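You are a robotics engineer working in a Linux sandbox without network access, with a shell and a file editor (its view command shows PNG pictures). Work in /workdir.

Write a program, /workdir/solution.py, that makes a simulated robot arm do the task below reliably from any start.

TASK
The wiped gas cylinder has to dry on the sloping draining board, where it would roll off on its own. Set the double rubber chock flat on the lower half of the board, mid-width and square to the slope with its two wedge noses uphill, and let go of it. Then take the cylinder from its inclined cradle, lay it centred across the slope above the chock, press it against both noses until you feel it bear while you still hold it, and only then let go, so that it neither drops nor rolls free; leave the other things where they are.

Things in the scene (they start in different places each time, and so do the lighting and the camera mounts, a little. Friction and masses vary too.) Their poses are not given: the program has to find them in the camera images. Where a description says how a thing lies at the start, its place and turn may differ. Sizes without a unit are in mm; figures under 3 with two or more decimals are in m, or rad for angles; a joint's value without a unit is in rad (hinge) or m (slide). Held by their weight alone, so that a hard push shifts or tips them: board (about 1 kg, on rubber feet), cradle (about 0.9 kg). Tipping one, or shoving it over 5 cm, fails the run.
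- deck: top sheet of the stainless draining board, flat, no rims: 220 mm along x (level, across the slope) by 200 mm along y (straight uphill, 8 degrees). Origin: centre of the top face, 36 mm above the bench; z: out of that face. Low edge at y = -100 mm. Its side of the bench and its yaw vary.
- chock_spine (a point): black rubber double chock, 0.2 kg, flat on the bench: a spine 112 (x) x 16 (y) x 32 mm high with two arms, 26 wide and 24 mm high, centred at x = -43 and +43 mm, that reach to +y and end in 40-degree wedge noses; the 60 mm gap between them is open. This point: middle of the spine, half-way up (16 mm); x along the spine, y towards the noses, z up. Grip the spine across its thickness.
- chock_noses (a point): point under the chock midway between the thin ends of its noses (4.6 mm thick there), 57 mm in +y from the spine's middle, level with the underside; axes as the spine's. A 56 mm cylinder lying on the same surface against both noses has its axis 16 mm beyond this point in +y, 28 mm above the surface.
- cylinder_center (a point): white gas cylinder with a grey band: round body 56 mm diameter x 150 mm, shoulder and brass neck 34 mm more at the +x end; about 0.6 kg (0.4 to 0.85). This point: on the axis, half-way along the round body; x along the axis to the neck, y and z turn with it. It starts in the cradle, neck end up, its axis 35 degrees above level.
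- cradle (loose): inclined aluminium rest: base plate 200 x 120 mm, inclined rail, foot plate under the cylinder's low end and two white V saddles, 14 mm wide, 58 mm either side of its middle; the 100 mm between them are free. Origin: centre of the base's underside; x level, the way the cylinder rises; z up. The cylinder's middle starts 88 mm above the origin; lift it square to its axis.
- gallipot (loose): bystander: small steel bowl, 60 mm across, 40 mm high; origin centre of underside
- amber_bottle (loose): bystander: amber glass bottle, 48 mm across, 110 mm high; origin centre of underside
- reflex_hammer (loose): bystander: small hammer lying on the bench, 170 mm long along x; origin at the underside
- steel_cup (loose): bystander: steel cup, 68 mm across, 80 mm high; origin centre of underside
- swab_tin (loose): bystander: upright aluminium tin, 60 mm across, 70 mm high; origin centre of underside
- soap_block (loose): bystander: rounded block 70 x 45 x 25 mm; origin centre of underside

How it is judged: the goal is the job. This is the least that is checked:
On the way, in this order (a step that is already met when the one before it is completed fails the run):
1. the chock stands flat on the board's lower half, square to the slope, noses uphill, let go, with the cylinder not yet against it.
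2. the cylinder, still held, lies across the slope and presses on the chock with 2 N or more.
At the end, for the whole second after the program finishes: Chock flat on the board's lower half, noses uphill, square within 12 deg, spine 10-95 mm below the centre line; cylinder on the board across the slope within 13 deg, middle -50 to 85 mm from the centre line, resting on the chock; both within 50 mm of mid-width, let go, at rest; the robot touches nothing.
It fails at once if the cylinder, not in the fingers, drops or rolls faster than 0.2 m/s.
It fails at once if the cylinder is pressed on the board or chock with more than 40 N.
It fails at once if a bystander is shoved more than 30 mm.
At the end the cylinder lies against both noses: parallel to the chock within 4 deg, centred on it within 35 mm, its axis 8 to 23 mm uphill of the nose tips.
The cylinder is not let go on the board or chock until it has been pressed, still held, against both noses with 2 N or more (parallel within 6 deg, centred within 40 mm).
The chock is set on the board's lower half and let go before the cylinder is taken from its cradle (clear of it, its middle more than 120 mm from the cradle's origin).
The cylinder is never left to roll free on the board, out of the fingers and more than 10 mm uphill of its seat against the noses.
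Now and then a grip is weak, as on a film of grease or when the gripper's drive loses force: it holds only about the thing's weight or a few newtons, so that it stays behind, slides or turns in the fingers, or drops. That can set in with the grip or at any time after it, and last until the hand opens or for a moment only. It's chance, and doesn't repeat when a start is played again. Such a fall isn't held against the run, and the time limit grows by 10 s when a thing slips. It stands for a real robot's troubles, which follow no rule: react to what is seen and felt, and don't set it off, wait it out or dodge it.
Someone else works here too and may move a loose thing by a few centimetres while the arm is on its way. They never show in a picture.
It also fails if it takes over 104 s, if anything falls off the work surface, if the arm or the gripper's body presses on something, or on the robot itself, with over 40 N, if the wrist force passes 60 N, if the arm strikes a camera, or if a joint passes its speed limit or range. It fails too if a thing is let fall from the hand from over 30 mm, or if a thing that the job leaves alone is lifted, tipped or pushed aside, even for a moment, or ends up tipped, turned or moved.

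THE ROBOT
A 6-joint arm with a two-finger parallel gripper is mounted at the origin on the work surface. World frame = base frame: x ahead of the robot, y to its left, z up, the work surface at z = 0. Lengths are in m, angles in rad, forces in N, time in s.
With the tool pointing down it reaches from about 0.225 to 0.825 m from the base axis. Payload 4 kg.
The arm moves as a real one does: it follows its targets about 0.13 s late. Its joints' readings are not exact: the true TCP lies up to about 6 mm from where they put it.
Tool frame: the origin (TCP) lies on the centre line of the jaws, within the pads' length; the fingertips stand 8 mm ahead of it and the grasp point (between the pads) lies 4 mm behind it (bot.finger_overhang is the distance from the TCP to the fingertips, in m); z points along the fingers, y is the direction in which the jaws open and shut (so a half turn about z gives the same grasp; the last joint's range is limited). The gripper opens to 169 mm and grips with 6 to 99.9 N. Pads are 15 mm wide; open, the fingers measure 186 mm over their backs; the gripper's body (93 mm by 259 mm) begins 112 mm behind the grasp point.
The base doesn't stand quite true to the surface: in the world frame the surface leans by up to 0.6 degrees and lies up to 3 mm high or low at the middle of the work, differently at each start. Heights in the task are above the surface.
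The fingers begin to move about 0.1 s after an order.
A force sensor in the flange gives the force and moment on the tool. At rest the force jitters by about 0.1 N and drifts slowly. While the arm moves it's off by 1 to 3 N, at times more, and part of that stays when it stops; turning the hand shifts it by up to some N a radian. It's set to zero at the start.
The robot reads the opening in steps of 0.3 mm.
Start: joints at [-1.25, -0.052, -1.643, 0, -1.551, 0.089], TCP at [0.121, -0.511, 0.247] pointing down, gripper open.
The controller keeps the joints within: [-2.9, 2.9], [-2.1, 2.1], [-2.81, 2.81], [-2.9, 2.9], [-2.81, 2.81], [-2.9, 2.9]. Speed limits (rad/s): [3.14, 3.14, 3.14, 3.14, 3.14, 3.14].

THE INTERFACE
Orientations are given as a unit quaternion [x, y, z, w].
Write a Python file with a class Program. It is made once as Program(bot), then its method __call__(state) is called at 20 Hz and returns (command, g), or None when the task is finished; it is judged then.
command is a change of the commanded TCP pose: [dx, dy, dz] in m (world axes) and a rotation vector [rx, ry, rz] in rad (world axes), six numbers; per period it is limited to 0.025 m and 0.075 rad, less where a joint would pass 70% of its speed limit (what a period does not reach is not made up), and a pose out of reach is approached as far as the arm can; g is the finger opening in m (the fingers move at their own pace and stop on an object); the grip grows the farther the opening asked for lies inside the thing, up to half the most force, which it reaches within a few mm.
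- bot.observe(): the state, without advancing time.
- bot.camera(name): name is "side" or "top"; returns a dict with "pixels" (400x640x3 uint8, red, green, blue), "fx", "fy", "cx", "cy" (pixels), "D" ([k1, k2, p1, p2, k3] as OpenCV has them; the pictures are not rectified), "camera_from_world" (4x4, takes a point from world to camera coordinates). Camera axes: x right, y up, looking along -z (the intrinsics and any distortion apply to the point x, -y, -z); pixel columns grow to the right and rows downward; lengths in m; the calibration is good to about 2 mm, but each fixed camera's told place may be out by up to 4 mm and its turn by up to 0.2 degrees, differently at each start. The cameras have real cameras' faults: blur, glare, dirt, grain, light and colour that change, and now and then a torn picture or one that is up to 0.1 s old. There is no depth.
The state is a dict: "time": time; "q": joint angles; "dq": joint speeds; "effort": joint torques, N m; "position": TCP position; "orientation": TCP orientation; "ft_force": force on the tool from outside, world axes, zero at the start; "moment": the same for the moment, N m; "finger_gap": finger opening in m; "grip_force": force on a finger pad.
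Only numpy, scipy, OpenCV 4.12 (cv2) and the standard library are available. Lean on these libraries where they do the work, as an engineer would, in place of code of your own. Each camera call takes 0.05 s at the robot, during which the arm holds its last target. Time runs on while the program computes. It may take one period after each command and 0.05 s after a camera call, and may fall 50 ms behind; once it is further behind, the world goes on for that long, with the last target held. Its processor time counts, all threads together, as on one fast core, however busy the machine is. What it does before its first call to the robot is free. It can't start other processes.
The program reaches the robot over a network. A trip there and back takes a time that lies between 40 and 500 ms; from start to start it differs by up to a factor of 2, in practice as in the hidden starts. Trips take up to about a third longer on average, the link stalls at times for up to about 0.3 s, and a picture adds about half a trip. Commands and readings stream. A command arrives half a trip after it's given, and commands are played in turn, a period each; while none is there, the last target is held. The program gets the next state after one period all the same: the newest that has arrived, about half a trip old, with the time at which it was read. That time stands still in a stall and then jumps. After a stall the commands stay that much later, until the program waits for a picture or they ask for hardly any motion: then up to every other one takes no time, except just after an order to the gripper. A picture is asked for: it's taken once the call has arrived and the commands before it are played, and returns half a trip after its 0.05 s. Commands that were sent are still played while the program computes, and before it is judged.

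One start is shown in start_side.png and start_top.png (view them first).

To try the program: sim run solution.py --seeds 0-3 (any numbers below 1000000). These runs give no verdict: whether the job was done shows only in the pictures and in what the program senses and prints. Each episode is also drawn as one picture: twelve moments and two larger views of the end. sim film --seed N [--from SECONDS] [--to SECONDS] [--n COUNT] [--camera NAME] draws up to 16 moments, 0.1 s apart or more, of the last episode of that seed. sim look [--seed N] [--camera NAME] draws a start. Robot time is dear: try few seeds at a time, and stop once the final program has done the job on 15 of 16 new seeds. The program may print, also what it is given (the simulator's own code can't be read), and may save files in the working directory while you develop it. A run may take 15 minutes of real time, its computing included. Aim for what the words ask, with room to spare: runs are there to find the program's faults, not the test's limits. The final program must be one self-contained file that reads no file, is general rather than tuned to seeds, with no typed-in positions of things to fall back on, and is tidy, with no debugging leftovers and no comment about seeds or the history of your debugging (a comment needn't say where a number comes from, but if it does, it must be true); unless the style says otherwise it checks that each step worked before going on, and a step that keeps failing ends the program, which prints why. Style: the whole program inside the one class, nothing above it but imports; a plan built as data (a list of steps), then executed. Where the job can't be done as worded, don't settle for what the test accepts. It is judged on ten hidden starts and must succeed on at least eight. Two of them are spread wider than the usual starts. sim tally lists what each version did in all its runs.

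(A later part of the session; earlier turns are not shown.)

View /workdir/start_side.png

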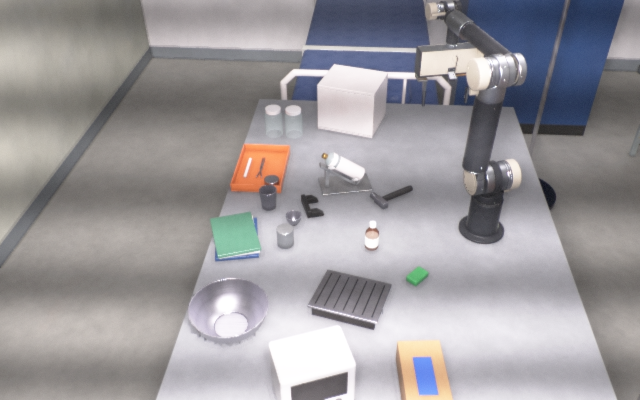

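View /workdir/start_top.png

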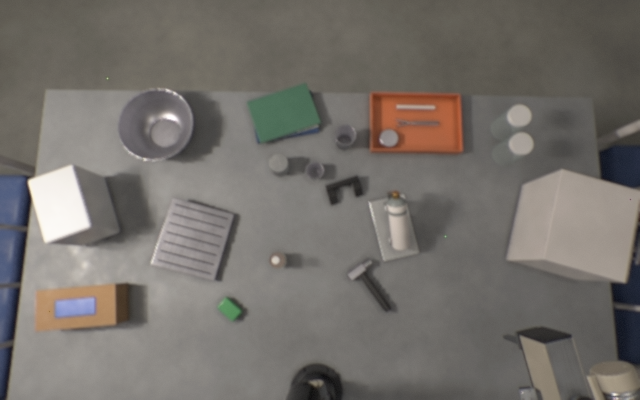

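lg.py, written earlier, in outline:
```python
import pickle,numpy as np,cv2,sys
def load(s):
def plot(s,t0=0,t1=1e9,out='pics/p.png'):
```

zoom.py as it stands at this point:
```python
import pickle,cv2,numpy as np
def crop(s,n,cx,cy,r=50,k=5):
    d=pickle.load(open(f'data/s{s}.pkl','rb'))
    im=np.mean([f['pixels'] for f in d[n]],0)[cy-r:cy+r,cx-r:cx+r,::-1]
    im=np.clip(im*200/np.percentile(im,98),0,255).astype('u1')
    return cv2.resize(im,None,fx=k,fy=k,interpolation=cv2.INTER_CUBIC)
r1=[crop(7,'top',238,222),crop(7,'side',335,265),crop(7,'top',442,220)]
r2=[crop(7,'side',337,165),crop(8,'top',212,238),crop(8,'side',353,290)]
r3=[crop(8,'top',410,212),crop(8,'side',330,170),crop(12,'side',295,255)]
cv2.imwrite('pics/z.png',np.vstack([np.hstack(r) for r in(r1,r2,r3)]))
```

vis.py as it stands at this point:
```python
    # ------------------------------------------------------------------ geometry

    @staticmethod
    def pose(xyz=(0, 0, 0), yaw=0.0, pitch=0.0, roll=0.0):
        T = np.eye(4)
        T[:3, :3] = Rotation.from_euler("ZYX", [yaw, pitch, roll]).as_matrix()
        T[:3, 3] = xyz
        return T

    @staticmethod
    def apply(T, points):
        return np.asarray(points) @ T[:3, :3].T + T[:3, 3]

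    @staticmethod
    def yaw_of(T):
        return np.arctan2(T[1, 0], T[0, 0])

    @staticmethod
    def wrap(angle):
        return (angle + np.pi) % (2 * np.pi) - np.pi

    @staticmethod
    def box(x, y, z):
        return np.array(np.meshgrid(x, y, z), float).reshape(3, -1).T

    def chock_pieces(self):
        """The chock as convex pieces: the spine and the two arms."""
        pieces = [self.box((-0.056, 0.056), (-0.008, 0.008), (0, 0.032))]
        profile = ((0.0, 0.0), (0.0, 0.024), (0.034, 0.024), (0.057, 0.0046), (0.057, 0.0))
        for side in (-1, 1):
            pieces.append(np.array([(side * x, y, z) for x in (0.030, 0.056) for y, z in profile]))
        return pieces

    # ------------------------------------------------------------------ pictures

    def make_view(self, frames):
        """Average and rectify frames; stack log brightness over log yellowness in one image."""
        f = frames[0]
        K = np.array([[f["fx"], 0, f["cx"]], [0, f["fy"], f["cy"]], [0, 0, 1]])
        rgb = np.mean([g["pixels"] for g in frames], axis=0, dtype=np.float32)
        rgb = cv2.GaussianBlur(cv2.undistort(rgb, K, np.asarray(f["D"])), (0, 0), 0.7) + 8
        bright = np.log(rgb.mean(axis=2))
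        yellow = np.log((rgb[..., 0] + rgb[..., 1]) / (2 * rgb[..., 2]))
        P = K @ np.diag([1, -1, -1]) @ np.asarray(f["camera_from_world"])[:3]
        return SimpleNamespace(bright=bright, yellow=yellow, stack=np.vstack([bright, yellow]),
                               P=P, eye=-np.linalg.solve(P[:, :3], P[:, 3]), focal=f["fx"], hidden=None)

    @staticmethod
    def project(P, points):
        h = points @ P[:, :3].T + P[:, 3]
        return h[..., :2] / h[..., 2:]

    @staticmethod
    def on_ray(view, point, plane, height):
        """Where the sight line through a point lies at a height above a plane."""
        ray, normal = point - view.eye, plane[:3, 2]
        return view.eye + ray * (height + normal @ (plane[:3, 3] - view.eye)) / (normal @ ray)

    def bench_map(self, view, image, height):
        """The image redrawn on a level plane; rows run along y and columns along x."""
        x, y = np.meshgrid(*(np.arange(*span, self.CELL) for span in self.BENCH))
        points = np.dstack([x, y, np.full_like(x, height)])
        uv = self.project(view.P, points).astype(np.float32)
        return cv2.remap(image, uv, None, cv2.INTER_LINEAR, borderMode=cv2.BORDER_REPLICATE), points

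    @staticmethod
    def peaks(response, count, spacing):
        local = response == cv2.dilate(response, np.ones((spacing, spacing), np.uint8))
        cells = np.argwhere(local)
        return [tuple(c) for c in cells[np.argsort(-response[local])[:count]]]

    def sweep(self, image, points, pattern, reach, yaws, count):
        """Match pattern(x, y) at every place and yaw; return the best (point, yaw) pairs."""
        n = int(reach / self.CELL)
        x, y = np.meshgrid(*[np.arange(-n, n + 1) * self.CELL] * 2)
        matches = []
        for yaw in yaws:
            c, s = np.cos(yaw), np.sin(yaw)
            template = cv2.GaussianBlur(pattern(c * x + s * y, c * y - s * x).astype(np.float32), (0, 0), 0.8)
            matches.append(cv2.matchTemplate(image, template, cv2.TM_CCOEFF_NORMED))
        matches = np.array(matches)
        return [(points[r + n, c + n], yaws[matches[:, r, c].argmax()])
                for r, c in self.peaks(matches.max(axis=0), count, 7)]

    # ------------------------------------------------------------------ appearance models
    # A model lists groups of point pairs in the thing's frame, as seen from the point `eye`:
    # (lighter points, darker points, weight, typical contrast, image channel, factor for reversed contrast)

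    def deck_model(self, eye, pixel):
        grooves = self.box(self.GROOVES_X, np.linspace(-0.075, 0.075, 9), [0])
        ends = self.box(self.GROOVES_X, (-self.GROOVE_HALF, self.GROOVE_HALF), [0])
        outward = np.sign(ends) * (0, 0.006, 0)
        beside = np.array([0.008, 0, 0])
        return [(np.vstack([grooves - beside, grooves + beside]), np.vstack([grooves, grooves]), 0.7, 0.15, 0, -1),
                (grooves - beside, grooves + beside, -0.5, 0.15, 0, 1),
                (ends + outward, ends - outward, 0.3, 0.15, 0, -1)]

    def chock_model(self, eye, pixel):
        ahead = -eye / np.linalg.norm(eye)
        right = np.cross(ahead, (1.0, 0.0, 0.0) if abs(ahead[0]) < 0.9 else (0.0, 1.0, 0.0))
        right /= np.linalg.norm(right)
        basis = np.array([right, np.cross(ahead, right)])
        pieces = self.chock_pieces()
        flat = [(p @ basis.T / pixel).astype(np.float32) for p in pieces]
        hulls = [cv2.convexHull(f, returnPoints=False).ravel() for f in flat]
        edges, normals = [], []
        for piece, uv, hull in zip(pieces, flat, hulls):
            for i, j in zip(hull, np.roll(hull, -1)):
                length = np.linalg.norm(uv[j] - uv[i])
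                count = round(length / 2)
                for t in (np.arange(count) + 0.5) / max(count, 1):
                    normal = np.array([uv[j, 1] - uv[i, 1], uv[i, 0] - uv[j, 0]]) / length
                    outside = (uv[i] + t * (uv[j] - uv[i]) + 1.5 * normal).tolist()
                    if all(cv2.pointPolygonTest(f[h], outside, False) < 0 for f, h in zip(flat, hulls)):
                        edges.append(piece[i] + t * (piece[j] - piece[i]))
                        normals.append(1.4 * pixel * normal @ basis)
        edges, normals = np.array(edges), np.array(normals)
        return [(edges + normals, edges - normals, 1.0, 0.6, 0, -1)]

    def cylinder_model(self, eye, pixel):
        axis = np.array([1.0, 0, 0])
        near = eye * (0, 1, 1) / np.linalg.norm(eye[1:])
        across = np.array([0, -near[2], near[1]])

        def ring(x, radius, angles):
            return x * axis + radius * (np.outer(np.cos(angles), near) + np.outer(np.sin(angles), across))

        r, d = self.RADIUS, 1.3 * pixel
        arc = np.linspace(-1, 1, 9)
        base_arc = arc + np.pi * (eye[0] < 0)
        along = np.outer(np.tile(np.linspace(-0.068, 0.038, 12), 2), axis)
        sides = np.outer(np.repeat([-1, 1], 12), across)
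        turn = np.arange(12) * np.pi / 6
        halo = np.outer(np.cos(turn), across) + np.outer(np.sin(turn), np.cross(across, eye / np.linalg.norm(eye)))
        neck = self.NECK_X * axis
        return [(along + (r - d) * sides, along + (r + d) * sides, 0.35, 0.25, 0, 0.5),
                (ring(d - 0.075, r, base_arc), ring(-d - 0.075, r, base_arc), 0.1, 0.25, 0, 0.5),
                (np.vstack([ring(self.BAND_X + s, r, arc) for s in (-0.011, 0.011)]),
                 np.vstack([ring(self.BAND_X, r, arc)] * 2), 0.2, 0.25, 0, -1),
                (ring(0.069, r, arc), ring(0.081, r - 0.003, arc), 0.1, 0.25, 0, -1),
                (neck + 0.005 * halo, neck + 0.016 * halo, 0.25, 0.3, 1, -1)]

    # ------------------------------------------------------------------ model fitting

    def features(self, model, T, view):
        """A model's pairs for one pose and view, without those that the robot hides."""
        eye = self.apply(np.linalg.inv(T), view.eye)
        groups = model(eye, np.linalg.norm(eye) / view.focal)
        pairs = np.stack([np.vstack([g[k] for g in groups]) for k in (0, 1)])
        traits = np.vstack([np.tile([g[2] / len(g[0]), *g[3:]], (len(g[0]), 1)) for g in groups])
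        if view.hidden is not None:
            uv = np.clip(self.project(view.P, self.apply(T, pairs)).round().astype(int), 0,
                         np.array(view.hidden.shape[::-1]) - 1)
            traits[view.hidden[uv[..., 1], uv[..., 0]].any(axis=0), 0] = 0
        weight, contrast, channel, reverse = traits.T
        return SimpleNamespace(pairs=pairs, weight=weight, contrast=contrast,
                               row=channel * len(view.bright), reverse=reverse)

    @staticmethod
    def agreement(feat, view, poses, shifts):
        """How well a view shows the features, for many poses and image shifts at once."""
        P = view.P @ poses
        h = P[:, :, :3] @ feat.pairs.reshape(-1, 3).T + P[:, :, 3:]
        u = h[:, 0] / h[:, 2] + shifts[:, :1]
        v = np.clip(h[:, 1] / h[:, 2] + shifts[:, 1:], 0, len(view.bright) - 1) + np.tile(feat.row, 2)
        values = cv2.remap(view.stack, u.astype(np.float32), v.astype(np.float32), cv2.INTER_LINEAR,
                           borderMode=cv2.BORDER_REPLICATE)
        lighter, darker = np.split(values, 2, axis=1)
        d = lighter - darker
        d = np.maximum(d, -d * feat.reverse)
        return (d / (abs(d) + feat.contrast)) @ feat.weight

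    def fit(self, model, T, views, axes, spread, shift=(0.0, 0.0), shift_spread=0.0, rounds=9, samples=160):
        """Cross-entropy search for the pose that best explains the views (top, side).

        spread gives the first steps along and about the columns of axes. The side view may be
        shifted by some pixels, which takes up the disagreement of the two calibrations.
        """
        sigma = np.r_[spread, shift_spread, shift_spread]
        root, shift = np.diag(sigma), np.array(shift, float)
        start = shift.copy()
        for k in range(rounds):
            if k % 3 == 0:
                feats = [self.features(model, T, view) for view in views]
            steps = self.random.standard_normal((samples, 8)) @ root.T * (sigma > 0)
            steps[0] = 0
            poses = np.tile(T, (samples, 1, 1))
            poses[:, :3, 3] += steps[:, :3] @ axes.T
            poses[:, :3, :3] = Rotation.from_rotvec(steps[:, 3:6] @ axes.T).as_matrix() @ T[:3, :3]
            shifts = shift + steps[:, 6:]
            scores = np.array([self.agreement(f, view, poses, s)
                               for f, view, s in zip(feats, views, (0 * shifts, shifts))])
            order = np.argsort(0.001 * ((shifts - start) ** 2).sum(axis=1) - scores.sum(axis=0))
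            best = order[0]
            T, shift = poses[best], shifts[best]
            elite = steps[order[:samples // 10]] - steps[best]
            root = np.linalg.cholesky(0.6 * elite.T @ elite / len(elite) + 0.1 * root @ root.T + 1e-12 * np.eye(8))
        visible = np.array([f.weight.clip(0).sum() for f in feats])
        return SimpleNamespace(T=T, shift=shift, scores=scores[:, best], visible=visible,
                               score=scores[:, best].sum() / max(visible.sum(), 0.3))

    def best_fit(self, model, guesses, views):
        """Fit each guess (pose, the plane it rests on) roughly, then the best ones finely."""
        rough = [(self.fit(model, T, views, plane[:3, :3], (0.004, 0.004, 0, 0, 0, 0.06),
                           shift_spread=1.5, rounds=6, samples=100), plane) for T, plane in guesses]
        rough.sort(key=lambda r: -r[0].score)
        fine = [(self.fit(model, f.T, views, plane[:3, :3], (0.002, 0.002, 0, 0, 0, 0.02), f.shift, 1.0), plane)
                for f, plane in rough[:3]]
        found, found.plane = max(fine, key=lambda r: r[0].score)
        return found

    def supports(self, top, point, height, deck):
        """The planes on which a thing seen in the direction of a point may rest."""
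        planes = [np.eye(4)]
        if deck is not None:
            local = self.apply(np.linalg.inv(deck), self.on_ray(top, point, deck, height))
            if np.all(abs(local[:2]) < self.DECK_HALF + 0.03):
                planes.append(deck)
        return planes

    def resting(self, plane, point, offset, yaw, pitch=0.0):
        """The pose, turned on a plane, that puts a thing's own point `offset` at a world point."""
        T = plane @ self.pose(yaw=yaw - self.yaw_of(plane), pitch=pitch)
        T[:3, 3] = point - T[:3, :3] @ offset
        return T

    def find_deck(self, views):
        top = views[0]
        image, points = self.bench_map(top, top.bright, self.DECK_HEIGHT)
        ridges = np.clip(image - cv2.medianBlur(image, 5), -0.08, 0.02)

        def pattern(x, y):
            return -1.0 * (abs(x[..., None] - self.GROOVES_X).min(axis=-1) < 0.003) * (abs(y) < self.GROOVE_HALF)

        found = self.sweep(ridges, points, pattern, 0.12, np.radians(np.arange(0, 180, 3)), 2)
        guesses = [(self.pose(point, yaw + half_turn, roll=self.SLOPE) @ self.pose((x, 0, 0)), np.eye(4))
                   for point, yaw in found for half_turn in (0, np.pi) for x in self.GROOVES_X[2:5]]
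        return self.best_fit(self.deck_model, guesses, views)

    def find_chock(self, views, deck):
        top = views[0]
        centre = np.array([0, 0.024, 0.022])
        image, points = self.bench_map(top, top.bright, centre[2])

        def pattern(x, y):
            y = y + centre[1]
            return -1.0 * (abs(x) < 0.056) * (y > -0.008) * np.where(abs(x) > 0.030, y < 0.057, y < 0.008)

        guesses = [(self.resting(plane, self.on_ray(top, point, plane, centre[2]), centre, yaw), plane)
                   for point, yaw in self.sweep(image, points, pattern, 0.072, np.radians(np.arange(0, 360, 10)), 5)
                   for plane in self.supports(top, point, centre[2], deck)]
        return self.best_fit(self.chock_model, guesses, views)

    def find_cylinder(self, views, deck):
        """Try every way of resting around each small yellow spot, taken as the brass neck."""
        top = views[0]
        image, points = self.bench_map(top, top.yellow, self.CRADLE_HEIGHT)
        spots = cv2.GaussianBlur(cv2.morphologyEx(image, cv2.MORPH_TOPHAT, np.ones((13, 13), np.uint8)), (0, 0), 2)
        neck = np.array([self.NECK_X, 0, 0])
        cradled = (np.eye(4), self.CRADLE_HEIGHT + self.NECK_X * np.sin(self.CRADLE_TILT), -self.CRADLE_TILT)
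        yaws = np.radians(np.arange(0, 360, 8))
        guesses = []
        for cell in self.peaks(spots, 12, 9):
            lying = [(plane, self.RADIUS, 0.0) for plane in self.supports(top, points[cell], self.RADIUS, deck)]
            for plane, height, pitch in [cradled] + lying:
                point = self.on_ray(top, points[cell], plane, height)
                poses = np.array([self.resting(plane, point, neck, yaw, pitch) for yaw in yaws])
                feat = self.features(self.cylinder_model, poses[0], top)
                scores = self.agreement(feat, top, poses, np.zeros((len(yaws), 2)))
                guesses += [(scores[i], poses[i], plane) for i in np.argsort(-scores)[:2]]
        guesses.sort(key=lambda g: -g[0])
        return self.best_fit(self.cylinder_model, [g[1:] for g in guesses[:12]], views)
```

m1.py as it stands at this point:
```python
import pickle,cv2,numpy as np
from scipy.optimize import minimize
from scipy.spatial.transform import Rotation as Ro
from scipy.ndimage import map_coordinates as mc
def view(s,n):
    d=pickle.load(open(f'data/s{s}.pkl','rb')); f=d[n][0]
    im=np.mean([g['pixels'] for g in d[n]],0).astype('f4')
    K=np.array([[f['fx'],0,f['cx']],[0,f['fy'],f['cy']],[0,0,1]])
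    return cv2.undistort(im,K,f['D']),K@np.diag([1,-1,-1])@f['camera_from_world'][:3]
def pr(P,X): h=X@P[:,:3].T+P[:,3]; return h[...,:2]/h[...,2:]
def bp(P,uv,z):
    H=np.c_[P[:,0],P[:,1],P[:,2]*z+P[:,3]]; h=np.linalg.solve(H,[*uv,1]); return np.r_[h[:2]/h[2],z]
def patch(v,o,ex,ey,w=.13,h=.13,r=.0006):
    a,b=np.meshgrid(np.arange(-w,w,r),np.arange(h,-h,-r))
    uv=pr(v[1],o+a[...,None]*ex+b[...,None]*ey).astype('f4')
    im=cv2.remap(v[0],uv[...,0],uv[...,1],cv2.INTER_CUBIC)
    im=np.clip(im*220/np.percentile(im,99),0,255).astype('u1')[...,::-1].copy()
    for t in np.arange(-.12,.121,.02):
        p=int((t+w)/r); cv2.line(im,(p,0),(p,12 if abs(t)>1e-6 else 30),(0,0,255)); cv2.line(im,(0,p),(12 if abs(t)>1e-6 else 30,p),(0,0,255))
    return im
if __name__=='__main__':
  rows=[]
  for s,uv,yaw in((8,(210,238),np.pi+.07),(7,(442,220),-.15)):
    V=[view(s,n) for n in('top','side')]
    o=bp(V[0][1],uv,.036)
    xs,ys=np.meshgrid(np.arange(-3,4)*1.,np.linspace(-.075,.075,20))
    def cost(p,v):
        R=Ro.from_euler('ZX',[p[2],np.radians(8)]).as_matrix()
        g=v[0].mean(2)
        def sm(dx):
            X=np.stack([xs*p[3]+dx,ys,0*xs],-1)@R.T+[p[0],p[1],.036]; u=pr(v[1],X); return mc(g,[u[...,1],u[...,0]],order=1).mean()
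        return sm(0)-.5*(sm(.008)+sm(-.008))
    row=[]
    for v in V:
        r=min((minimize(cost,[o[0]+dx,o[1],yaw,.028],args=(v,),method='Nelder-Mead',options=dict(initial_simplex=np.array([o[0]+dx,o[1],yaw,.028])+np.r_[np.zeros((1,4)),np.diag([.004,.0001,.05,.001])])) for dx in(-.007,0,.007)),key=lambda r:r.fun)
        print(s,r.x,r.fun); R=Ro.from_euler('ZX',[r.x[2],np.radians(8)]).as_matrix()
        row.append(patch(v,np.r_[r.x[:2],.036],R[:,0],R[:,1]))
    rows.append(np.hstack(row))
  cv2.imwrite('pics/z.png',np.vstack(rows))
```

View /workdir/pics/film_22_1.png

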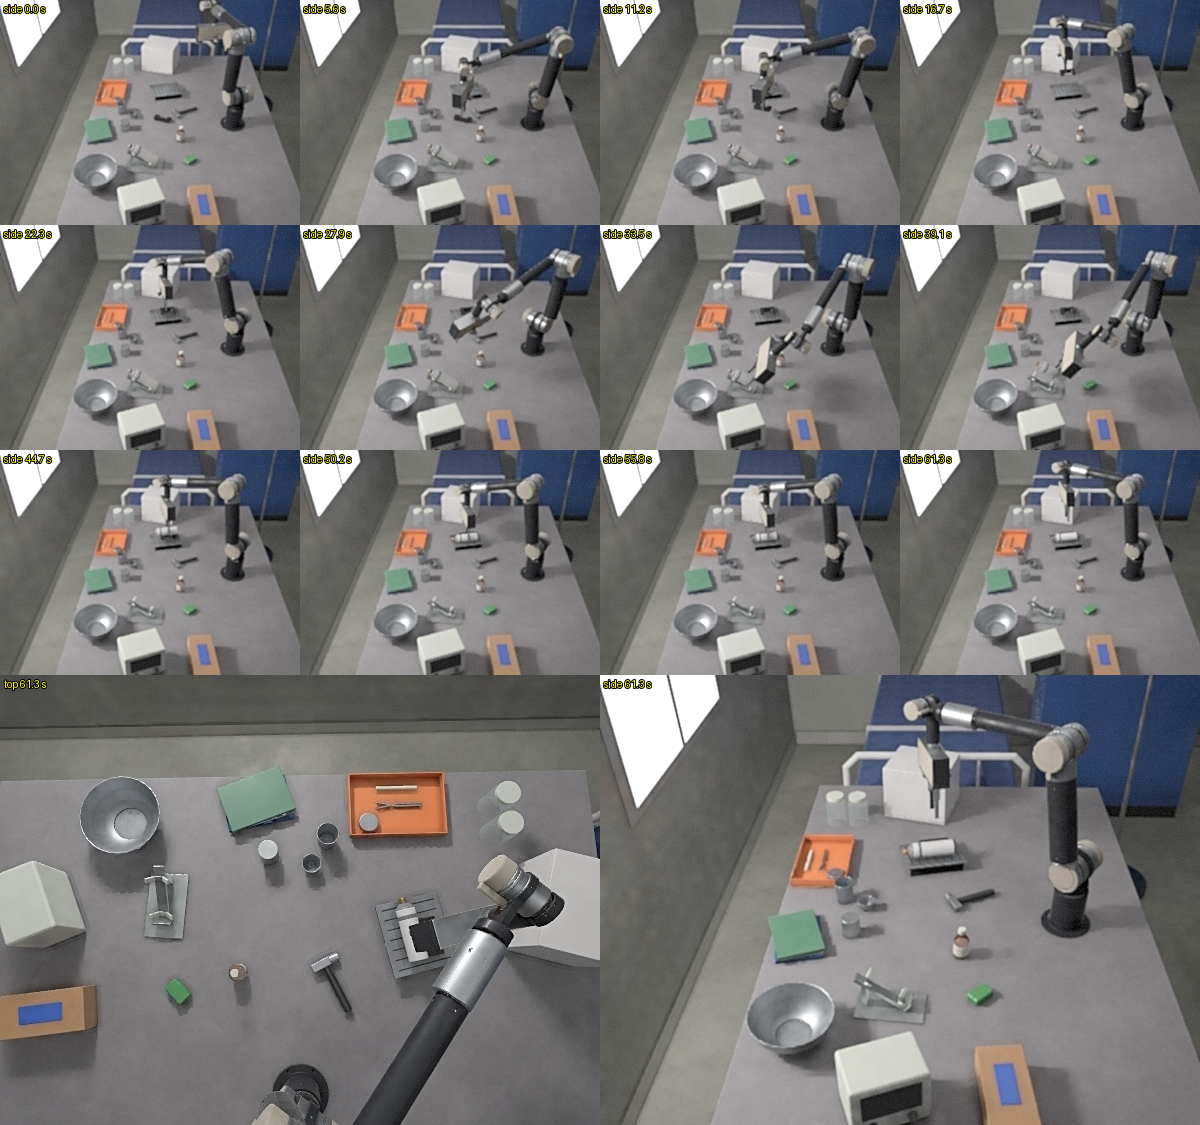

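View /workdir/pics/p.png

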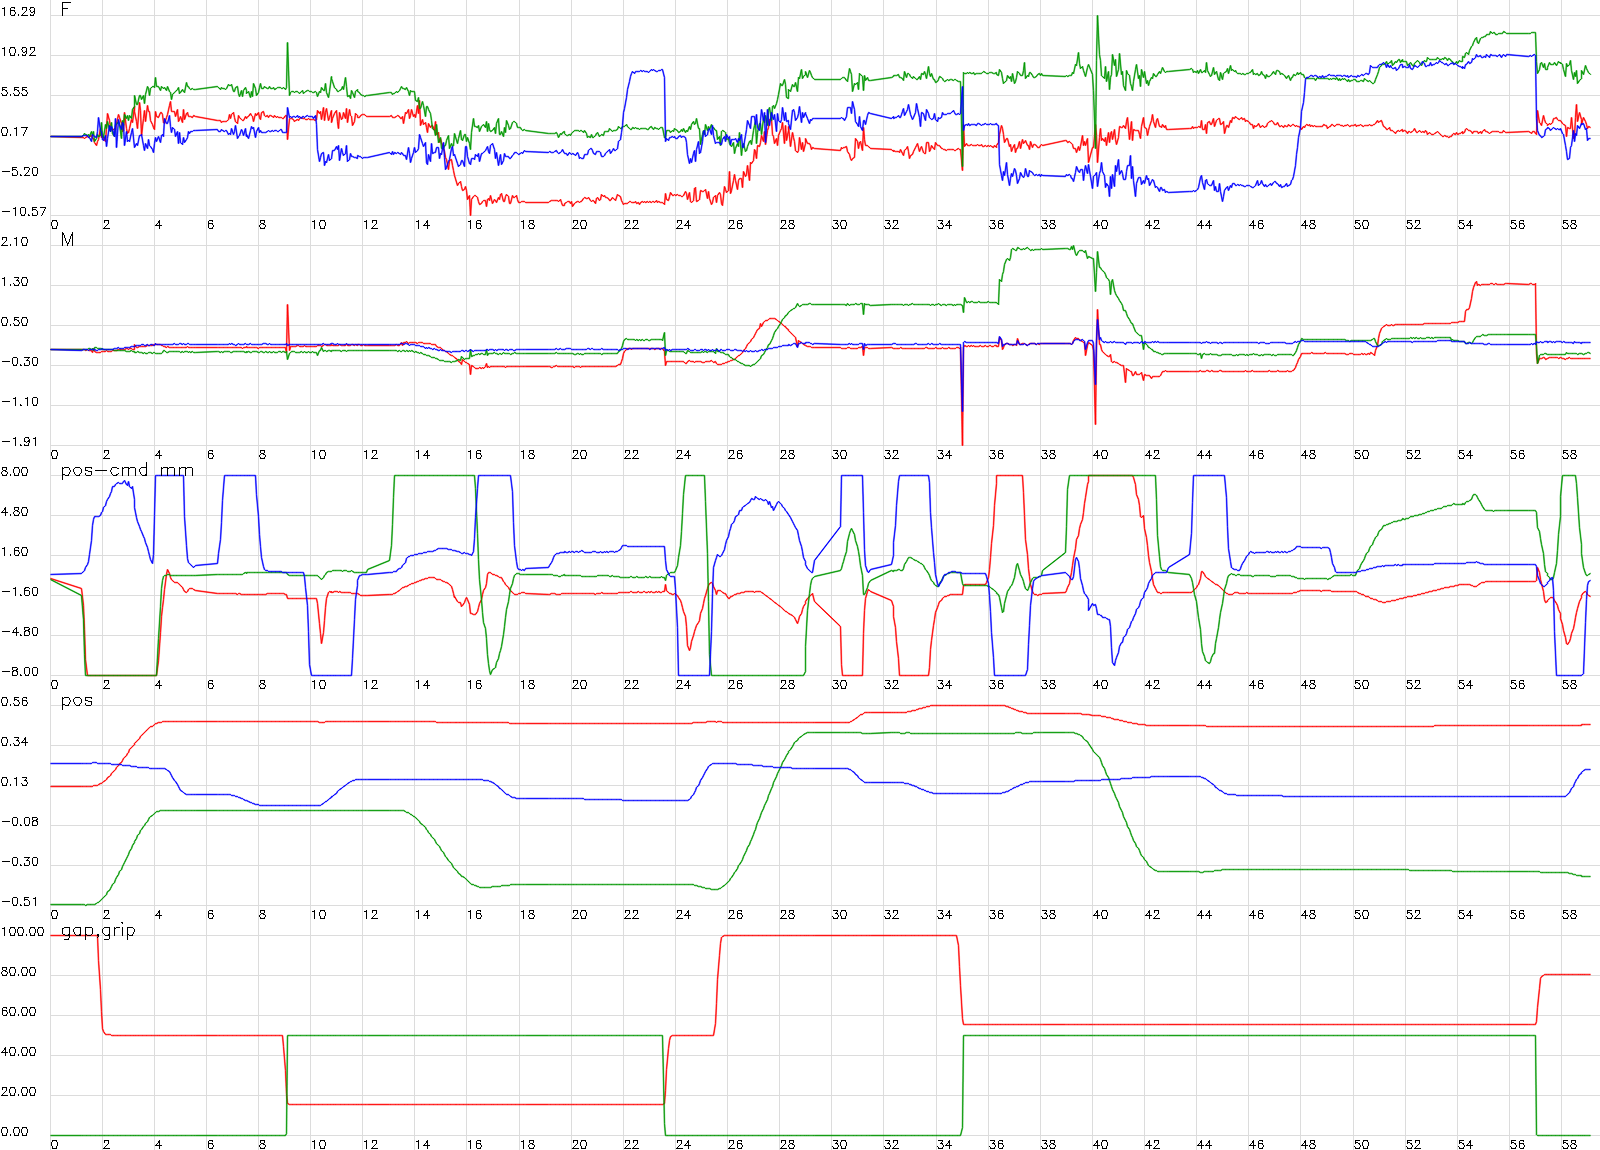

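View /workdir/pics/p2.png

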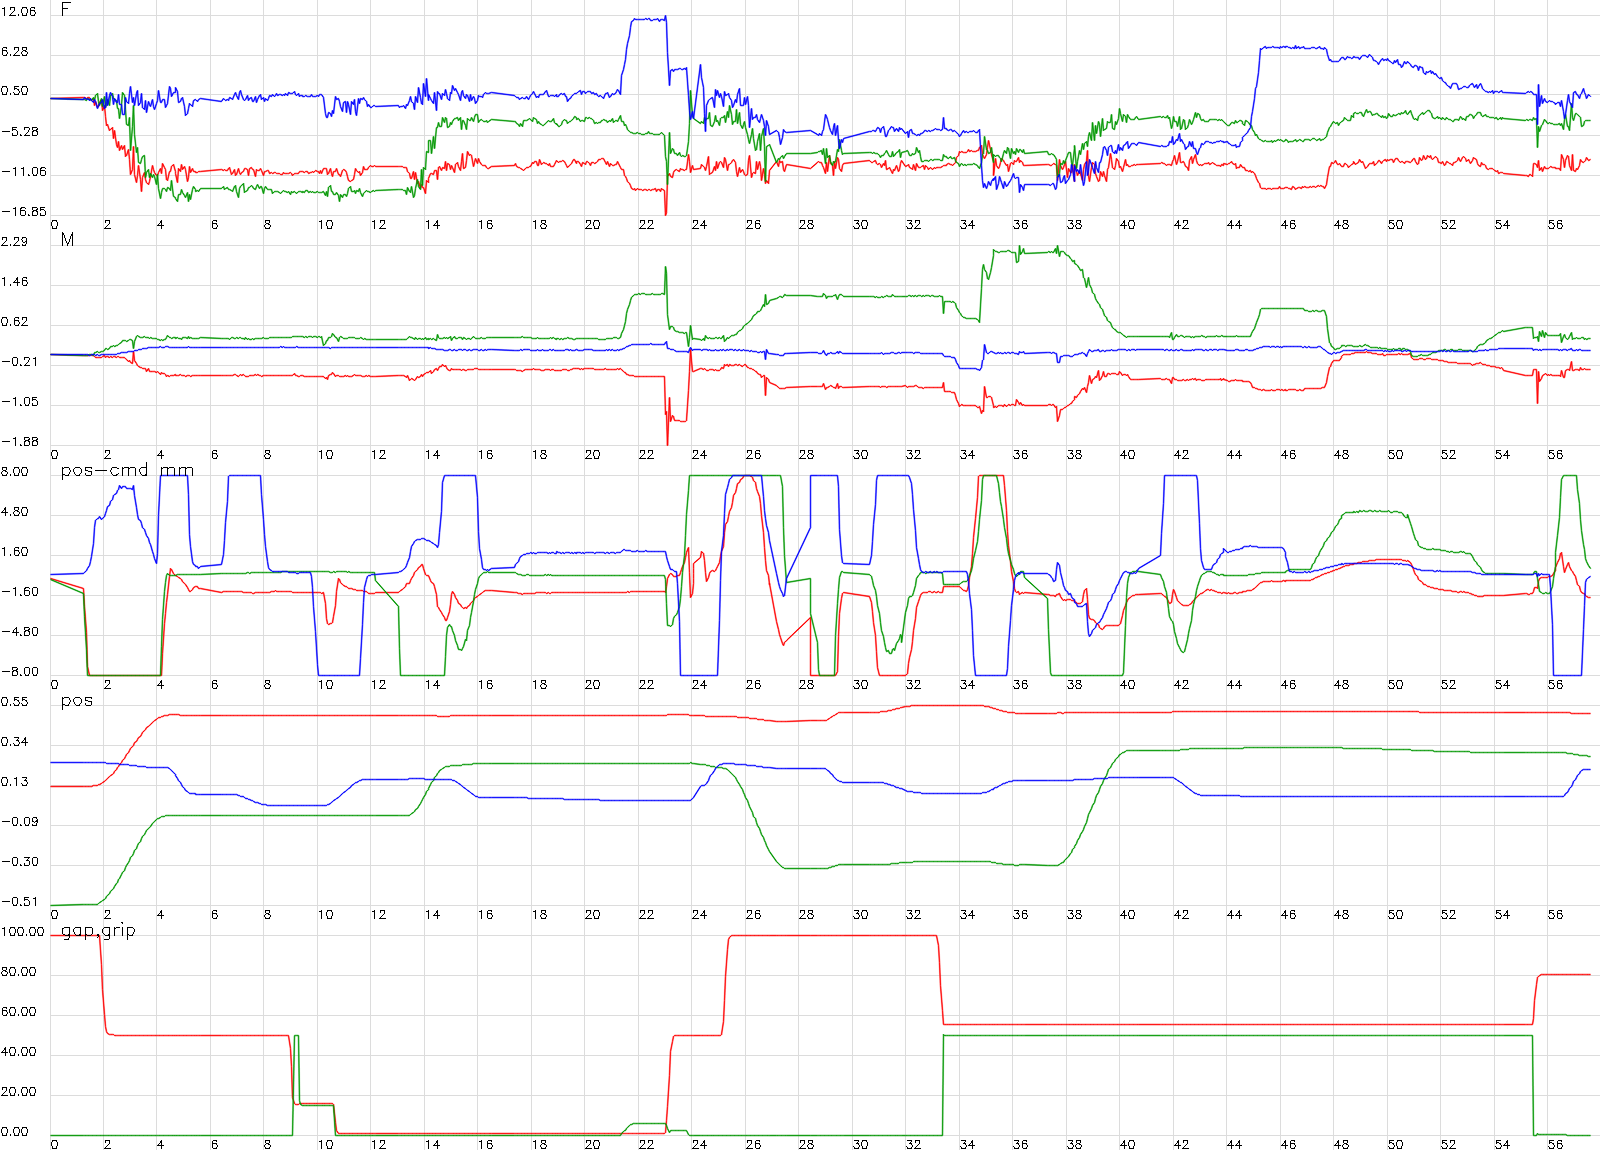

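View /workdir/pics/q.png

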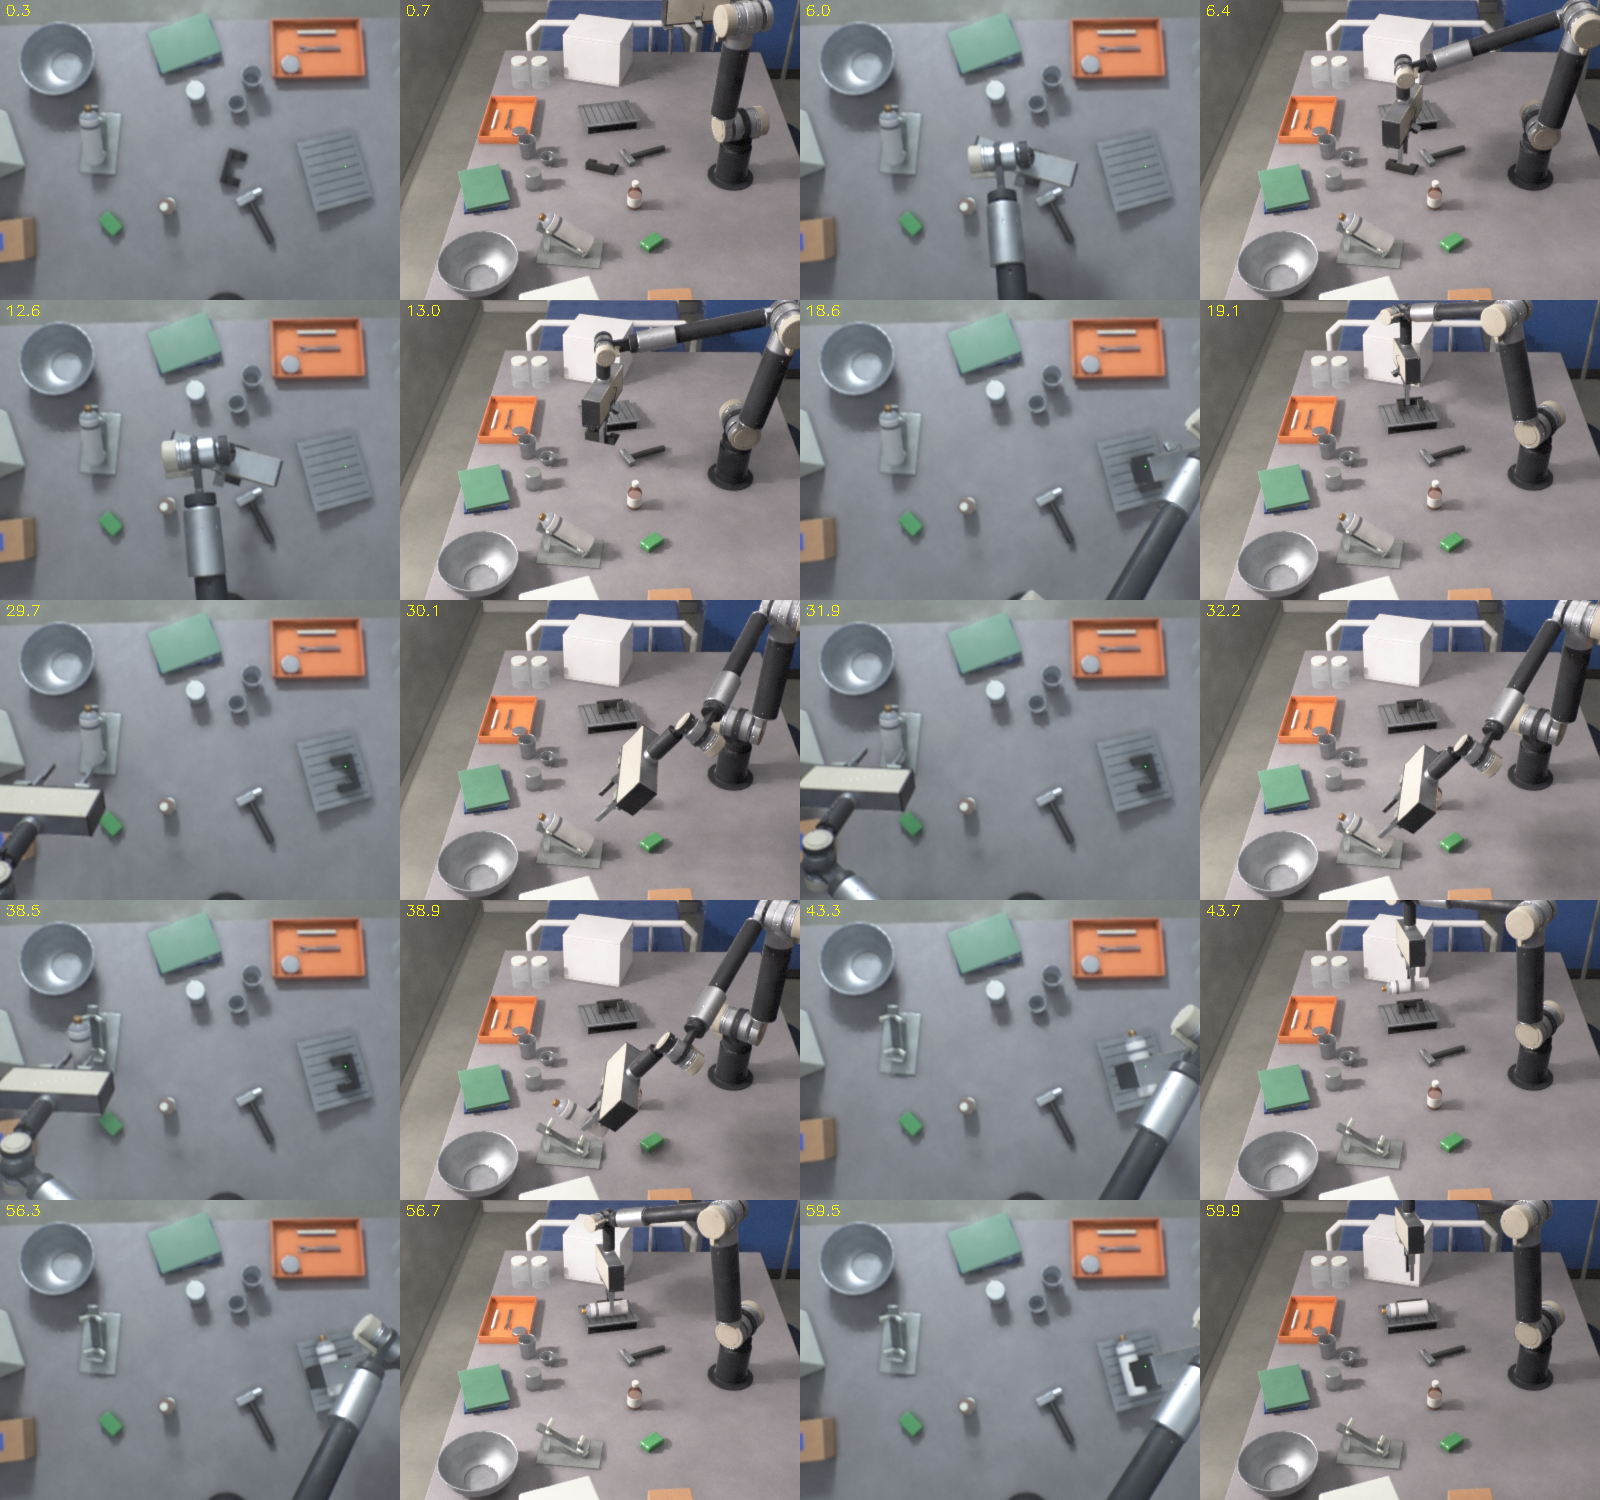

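```bash
cd /workdir; cat > hz.py <<'E'
from lg import *
exec(open('head.py').read()+open('vis.py').read())
p=Program()
def tool(st):
    T=np.eye(4); T[:3,:3]=Rotation.from_quat(st['orientation']).as_matrix(); T[:3,3]=st['position']; return T
if __name__=='__main__':
  ims=[]
  for s,idx in((1,(2,3,8,9,10,11,14,15)),(0,(3,8,9,15))):
    _,pics=load(s)
    for i in idx:
        n,st,f=pics[i]; v=p.make_view([f]); T=tool(st); K=np.array([[f["fx"], 0, f["cx"]], [0, f["fy"], f["cy"]], [0, 0, 1]])
        c=p.project(v.P,p.apply(T,(0,0,-.13))).round(); r=65;k=3
        im=cv2.resize(cv2.getRectSubPix(cv2.undistort(f['pixels'],K,f['D'])[...,::-1].copy(),(2*r+1,2*r+1),tuple(c)),None,fx=k,fy=k,interpolation=cv2.INTER_CUBIC)
        g=st['finger_gap']/2
        for X in np.r_[p.box((-.03,.03),(-.1295,.1295),(-.116,-.2)),p.box([0],(-g,g),[.008])]:
            u=p.project(v.P,p.apply(T,X)); cv2.circle(im,tuple(((u-c+r+.5)*k-.5).round().astype(int).tolist()),2,(0,0,255) if X[0]>=0 else (0,255,0),-1)
        ims.append(im)
  cv2.imwrite('pics/z.png',np.vstack([np.hstack(ims[i:i+4]) for i in range(0,12,4)]))
E
python3 hz.py
```

View /workdir/pics/z.png

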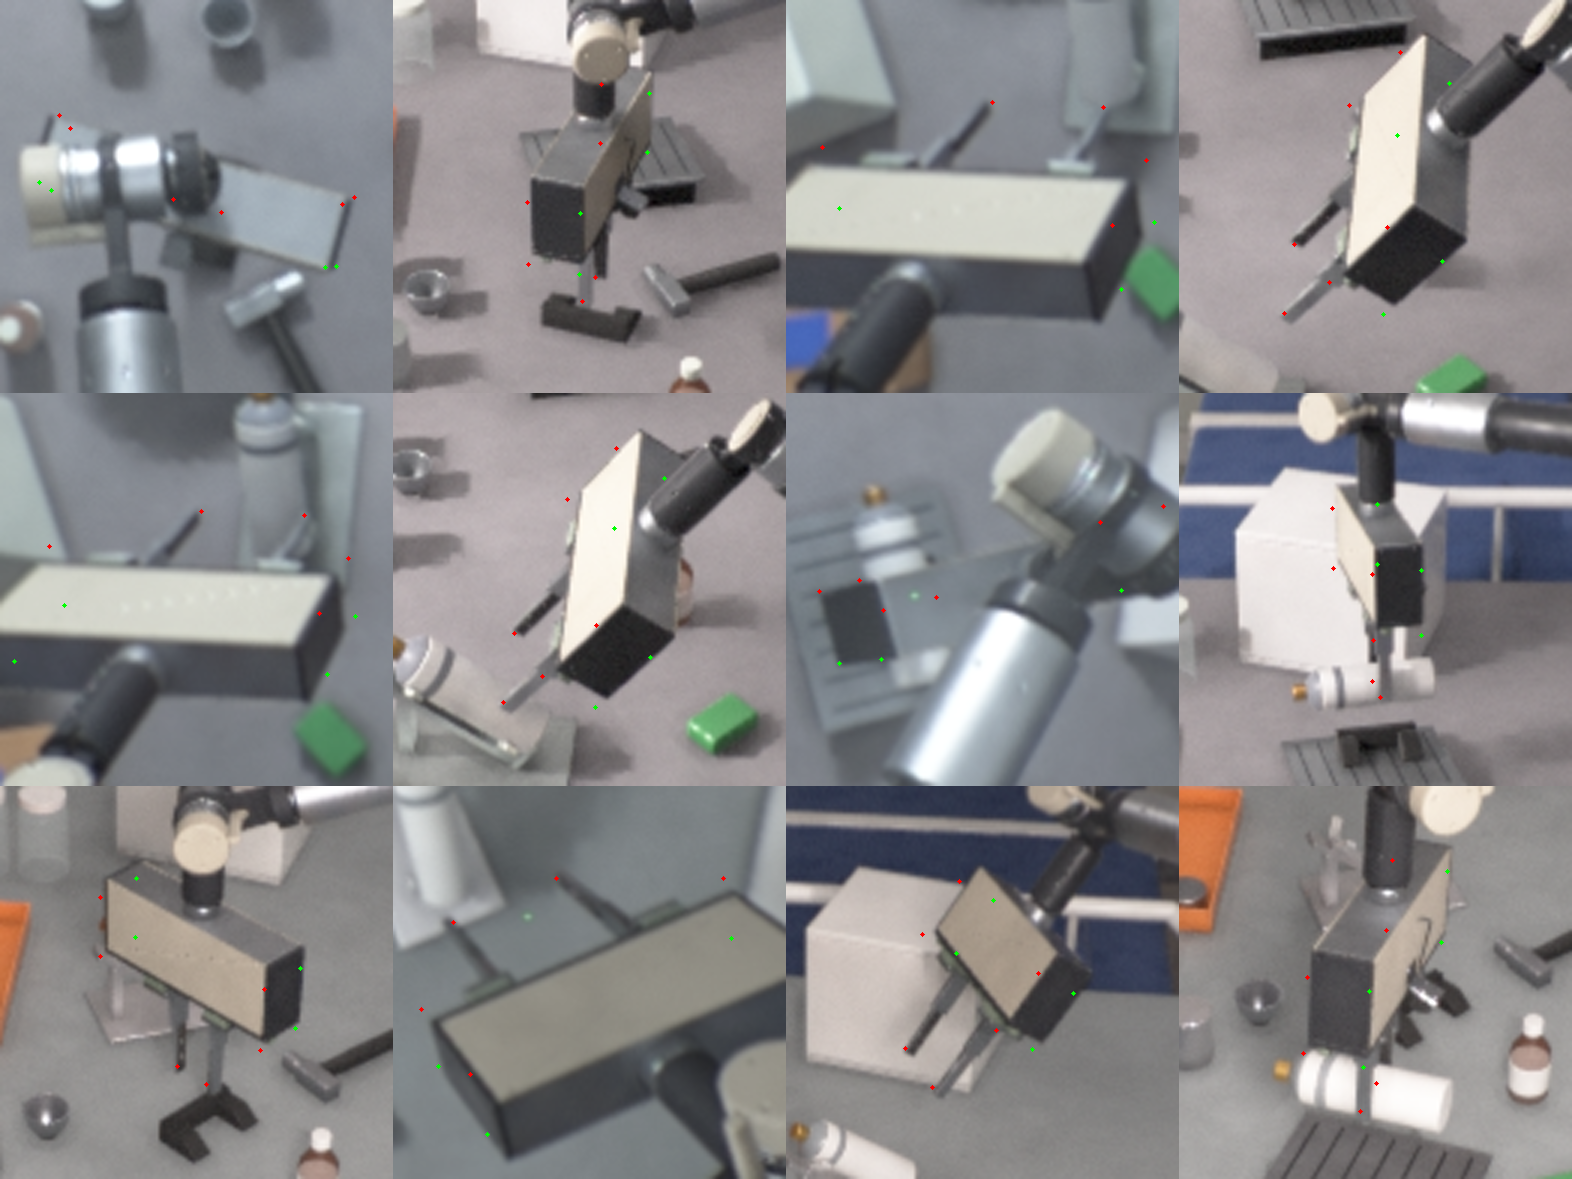

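```bash
cd /workdir; python3 - <<'E'
s=open('vis.py').read()
a=s.index("    def chock_model"); b=s.index("    def cylinder_model")
s=s[:a]+'''    @staticmethod
    def outline(pieces, eye, pixel, step):
        """Points just outside and just inside the joint silhouette of convex pieces."""
        ahead = np.vstack(pieces).mean(axis=0) - eye
        ahead /= np.linalg.norm(ahead)
        basis = np.linalg.svd(ahead[None])[2][1:]
        flat = [((p - eye) @ basis.T / ((p - eye) @ ahead)[:, None] * np.linalg.norm(eye) / pixel).astype(np.float32)
                for p in pieces]
        hulls = [cv2.convexHull(f, returnPoints=False).ravel() for f in flat]
        edges, normals = [], []
        for piece, uv, hull in zip(pieces, flat, hulls):
            for i, j in zip(hull, np.roll(hull, -1)):
                length = np.linalg.norm(uv[j] - uv[i])
                count = round(length / step)
                for t in (np.arange(count) + 0.5) / max(count, 1):
                    normal = np.array([uv[j, 1] - uv[i, 1], uv[i, 0] - uv[j, 0]]) / length
                    outside = (uv[i] + t * (uv[j] - uv[i]) + 1.5 * normal).tolist()
                    if all(cv2.pointPolygonTest(f[h], outside, False) < 0 for f, h in zip(flat, hulls)):
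                        edges.append(piece[i] + t * (piece[j] - piece[i]))
                        normals.append(1.4 * pixel * normal @ basis)
        return np.array(edges) + normals, np.array(edges) - normals

    def chock_model(self, eye, pixel):
        return [(*self.outline(self.chock_pieces(), eye, pixel, 2), 1.0, 0.6, 0, -1)]

    def hand_model(self, eye, pixel):
        return [(*self.outline([self.box(*self.HOUSING)], eye, pixel, 4), 0.6, 0.3, 0, 1),
                (*self.outline(self.finger_pieces(0.04), eye, pixel, 1.5), 0.4, 0.3, 0, 1)]

'''+s[b:]
s=s.replace('''    # ------------------------------------------------------------------ pictures
''','''    def finger_pieces(self, length):
        half = self.state["finger_gap"] / 2
        return [self.box((-0.0075, 0.0075), (side * half, side * (half + 0.0085)), (0.008 - length, 0.008))
                for side in (-1, 1)]

    # ------------------------------------------------------------------ pictures
''')
open('vis.py','w').write(s)
E
cat > hf.py <<'E'
from hz import *
from scipy.optimize import minimize
items=[]
for s in(0,1):
    _,pics=load(s)
    for i in (3,8,9,10,11,12,13,15,19):
        n,st,f=pics[i]; items.append((s,n,st,p.make_view([f]),tool(st)))
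g=np.arange(-6,6.01,.25); S=np.array(np.meshgrid(g,g)).reshape(2,-1).T
def run(h,show=False):
    p.HOUSING=((h[0],h[1]),(-h[2],h[2]),(h[3],h[4])); tot=0
    for s,n,st,v,T in items:
        p.state=st; ft=p.features(p.hand_model,T,v); sc=p.agreement(ft,v,np.tile(T,(len(S),1,1)),S); tot+=sc.max()
        if show:
            o=[]
            for k in(0,1):
                ft=p.features(lambda e,px:[p.hand_model(e,px)[k]],T,v); c=p.agreement(ft,v,np.tile(T,(len(S),1,1)),S); o+=[S[c.argmax()],c.max().round(2)]
            print(s,n,'%.1f'%st['time'],S[sc.argmax()],sc.max().round(2),o)
    return -tot
h=np.array([-.03,.03,.1295,-.232,-.13])
r=minimize(run,h,method='Nelder-Mead',options=dict(initial_simplex=h+np.r_[np.zeros((1,5)),np.eye(5)*.003],maxfev=200)); print(r.x,r.fun); run(r.x,True)
E
OMP_NUM_THREADS=1 python3 hf.py
```

```text
[-0.0248874   0.02862617  0.13136269 -0.22926862 -0.13169038] -8.420104272107526
0 side 6.4 [2.  0.5] 0.47 [array([2.  , 0.25]), np.float64(0.29), array([1.75, 2.  ]), np.float64(0.18)]
0 top 27.9 [1.  1.5] 0.5 [array([0.75, 1.5 ]), np.float64(0.33), array([1.  , 1.25]), np.float64(0.18)]
0 side 28.3 [0.5  2.75] 0.51 [array([0.25, 2.75]), np.float64(0.32), array([1.5, 2. ]), np.float64(0.21)]
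0 top 30.1 [0.5  1.25] 0.41 [array([0.75, 1.25]), np.float64(0.28), array([3. , 4.5]), np.float64(0.14)]
0 side 30.6 [2.5 1. ] 0.5 [array([2.  , 0.25]), np.float64(0.33), array([1.75, 2.  ]), np.float64(0.18)]
0 top 36.9 [0.75 0.75] 0.44 [array([0.5 , 0.75]), np.float64(0.28), array([2. , 2.5]), np.float64(0.16)]
0 side 37.2 [2.5 0.5] 0.48 [array([2.  , 0.25]), np.float64(0.33), array([ 5.75, -3.75]), np.float64(0.17)]
0 side 41.5 [1. 1.] 0.41 [array([0.75, 1.25]), np.float64(0.25), array([ 1.75, -5.25]), np.float64(0.2)]
0 side 58.3 [0.5 1.5] 0.37 [array([0.5, 1.5]), np.float64(0.25), array([ 6.  , -1.75]), np.float64(0.14)]
1 side 6.4 [2.  0.5] 0.46 [array([2. , 0.5]), np.float64(0.28), array([1.25, 0.25]), np.float64(0.2)]
1 top 29.7 [-1.75  3.25] 0.49 [array([-2.5,  3. ]), np.float64(0.34), array([-4.,  6.]), np.float64(0.16)]
1 side 30.1 [1.75 0.5 ] 0.56 [array([1.75, 0.5 ]), np.float64(0.35), array([1.75, 0.5 ]), np.float64(0.21)]
1 top 31.9 [-1.5  3. ] 0.44 [array([-2.,  3.]), np.float64(0.32), array([-4.  ,  5.75]), np.float64(0.14)]
1 side 32.2 [1.75 0.5 ] 0.53 [array([1.75, 0.5 ]), np.float64(0.32), array([2. , 0.5]), np.float64(0.21)]
1 top 38.5 [-1.75  3.  ] 0.43 [array([-2.,  3.]), np.float64(0.31), array([-3.25,  6.  ]), np.float64(0.15)]
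1 side 38.9 [2.25 0.25] 0.47 [array([2. , 0.5]), np.float64(0.33), array([ 5.5 , -2.75]), np.float64(0.16)]
1 side 43.7 [2.25 0.  ] 0.45 [array([ 2.25, -0.25]), np.float64(0.29), array([ 1., -6.]), np.float64(0.19)]
1 side 59.9 [0.75 0.75] 0.51 [array([0.75, 0.75]), np.float64(0.27), array([0.75, 0.5 ]), np.float64(0.24)]
```

```bash
cd /workdir; cat > hf.py <<'E'
from hz import *
from scipy.optimize import minimize
items=[]
for s in(0,1):
    _,pics=load(s)
    for i in (3,8,9,10,11,12,13,15,19):
        n,st,f=pics[i]; items.append((s,n,st,p.make_view([f]),tool(st)))
g=np.arange(-5,5.01,.25); S=np.array(np.meshgrid(g,g)).reshape(2,-1).T
def run(h,show=False):
    X,Y,Z=(-h[0],h[0]),(-h[1],h[1]),(h[2],h[3]); tot=0; i=h[4]
    def model(eye,px):
        G=[(*p.outline(p.finger_pieces(0.04), eye, px, 1.5), 0.4, 0.3, 0, 1)]
        d=eye/np.linalg.norm(eye)
        if abs(d[0])>.15: G.append((*p.outline([p.box([np.sign(d[0])*h[0]],(-h[1]+i,h[1]-i),(h[2]+i,h[3]-i))],eye,px,4)[::-1],.3,.3,0,0))
        if abs(d[1])>.15: G.append((*p.outline([p.box(X,[np.sign(d[1])*h[1]],Z)],eye,px,2),.3,.3,0,0))
        return G
    for s,n,st,v,T in items:
        p.state=st; ft=p.features(model,T,v); sc=p.agreement(ft,v,np.tile(T,(len(S),1,1)),S); tot+=sc.max()
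        if show:
            o=[]
            for k in(0,1,2):
              try:
                ft=p.features(lambda e,px:[model(e,px)[k]],T,v); c=p.agreement(ft,v,np.tile(T,(len(S),1,1)),S); o+=[S[c.argmax()].tolist(),float(c.max().round(2))]
              except IndexError: pass
            print(s,n,'%.1f'%st['time'],S[sc.argmax()],sc.max().round(2),o)
    return -tot
h=np.array([.028,.1295,-.232,-.13,.002])
r=minimize(run,h,method='Nelder-Mead',options=dict(initial_simplex=h+np.r_[np.zeros((1,5)),np.eye(5)*.003],maxfev=150)); print(r.x,r.fun); run(r.x,True)
E
OMP_NUM_THREADS=1 python3 hf.py
```

```text
[ 0.02884432  0.12495172 -0.22899789 -0.12759543  0.00188738] -9.203455259923718
0 side 6.4 [2. 0.] 0.56 [[1.75, 2.0], 0.18, [1.5, -0.75], 0.18, [1.75, 0.5], 0.21]
0 top 27.9 [1.75 2.25] 0.48 [[1.0, 1.25], 0.18, [1.25, 2.5], 0.18, [2.0, 3.0], 0.13]
0 side 28.3 [2.75 0.75] 0.56 [[1.5, 2.0], 0.21, [3.0, 0.5], 0.18, [2.25, 1.0], 0.18]
0 top 30.1 [1.5 2. ] 0.43 [[3.0, 4.5], 0.14, [1.0, 1.75], 0.17, [1.75, 2.25], 0.13]
0 side 30.6 [2.75 0.75] 0.53 [[1.75, 2.0], 0.18, [3.0, 0.75], 0.16, [2.5, 0.75], 0.2]
0 top 36.9 [1.5  1.75] 0.46 [[2.0, 2.5], 0.16, [1.0, 1.75], 0.18, [2.0, 2.75], 0.13]
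0 side 37.2 [3.  0.5] 0.52 [[5.0, -2.75], 0.17, [3.0, 0.75], 0.16, [2.5, 0.75], 0.2]
0 side 41.5 [0.5 0. ] 0.47 [[1.75, -5.0], 0.2, [1.0, -1.5], 0.14, [0.5, 1.25], 0.18]
0 side 58.3 [0.25 0.25] 0.43 [[0.75, 0.5], 0.12, [0.25, -0.25], 0.14, [0.5, 1.0], 0.18]
1 side 6.4 [1.25 0.25] 0.44 [[1.25, 0.25], 0.2, [0.25, -5.0], 0.06, [1.0, 0.25], 0.2]
1 top 29.7 [-1.75  3.75] 0.52 [[-1.0, 3.5], 0.15, [-3.25, 3.5], 0.19, [-2.0, 4.5], 0.18]
1 side 30.1 [1.75 0.5 ] 0.62 [[1.75, 0.5], 0.21, [2.25, -1.0], 0.19, [1.75, 0.75], 0.23]
1 top 31.9 [-2.    3.75] 0.48 [[-0.75, 5.0], 0.14, [-3.0, 3.5], 0.19, [-2.0, 4.25], 0.17]
1 side 32.2 [2.   0.25] 0.61 [[2.0, 0.5], 0.21, [2.5, -1.0], 0.18, [1.75, 0.75], 0.23]
1 top 38.5 [-2.    3.75] 0.48 [[-3.0, 5.0], 0.15, [-2.75, 3.25], 0.19, [-1.75, 4.0], 0.16]
1 side 38.9 [2.25 0.25] 0.54 [[5.0, -2.25], 0.16, [2.25, -1.0], 0.18, [1.75, 0.5], 0.23]
1 side 43.7 [ 1.5 -0.5] 0.5 [[1.0, -5.0], 0.19, [1.75, -0.75], 0.13, [1.0, -0.25], 0.22]
1 side 59.9 [ 1.25 -0.25] 0.59 [[0.75, 0.5], 0.24, [1.0, -1.75], 0.14, [1.0, -0.25], 0.22]
```

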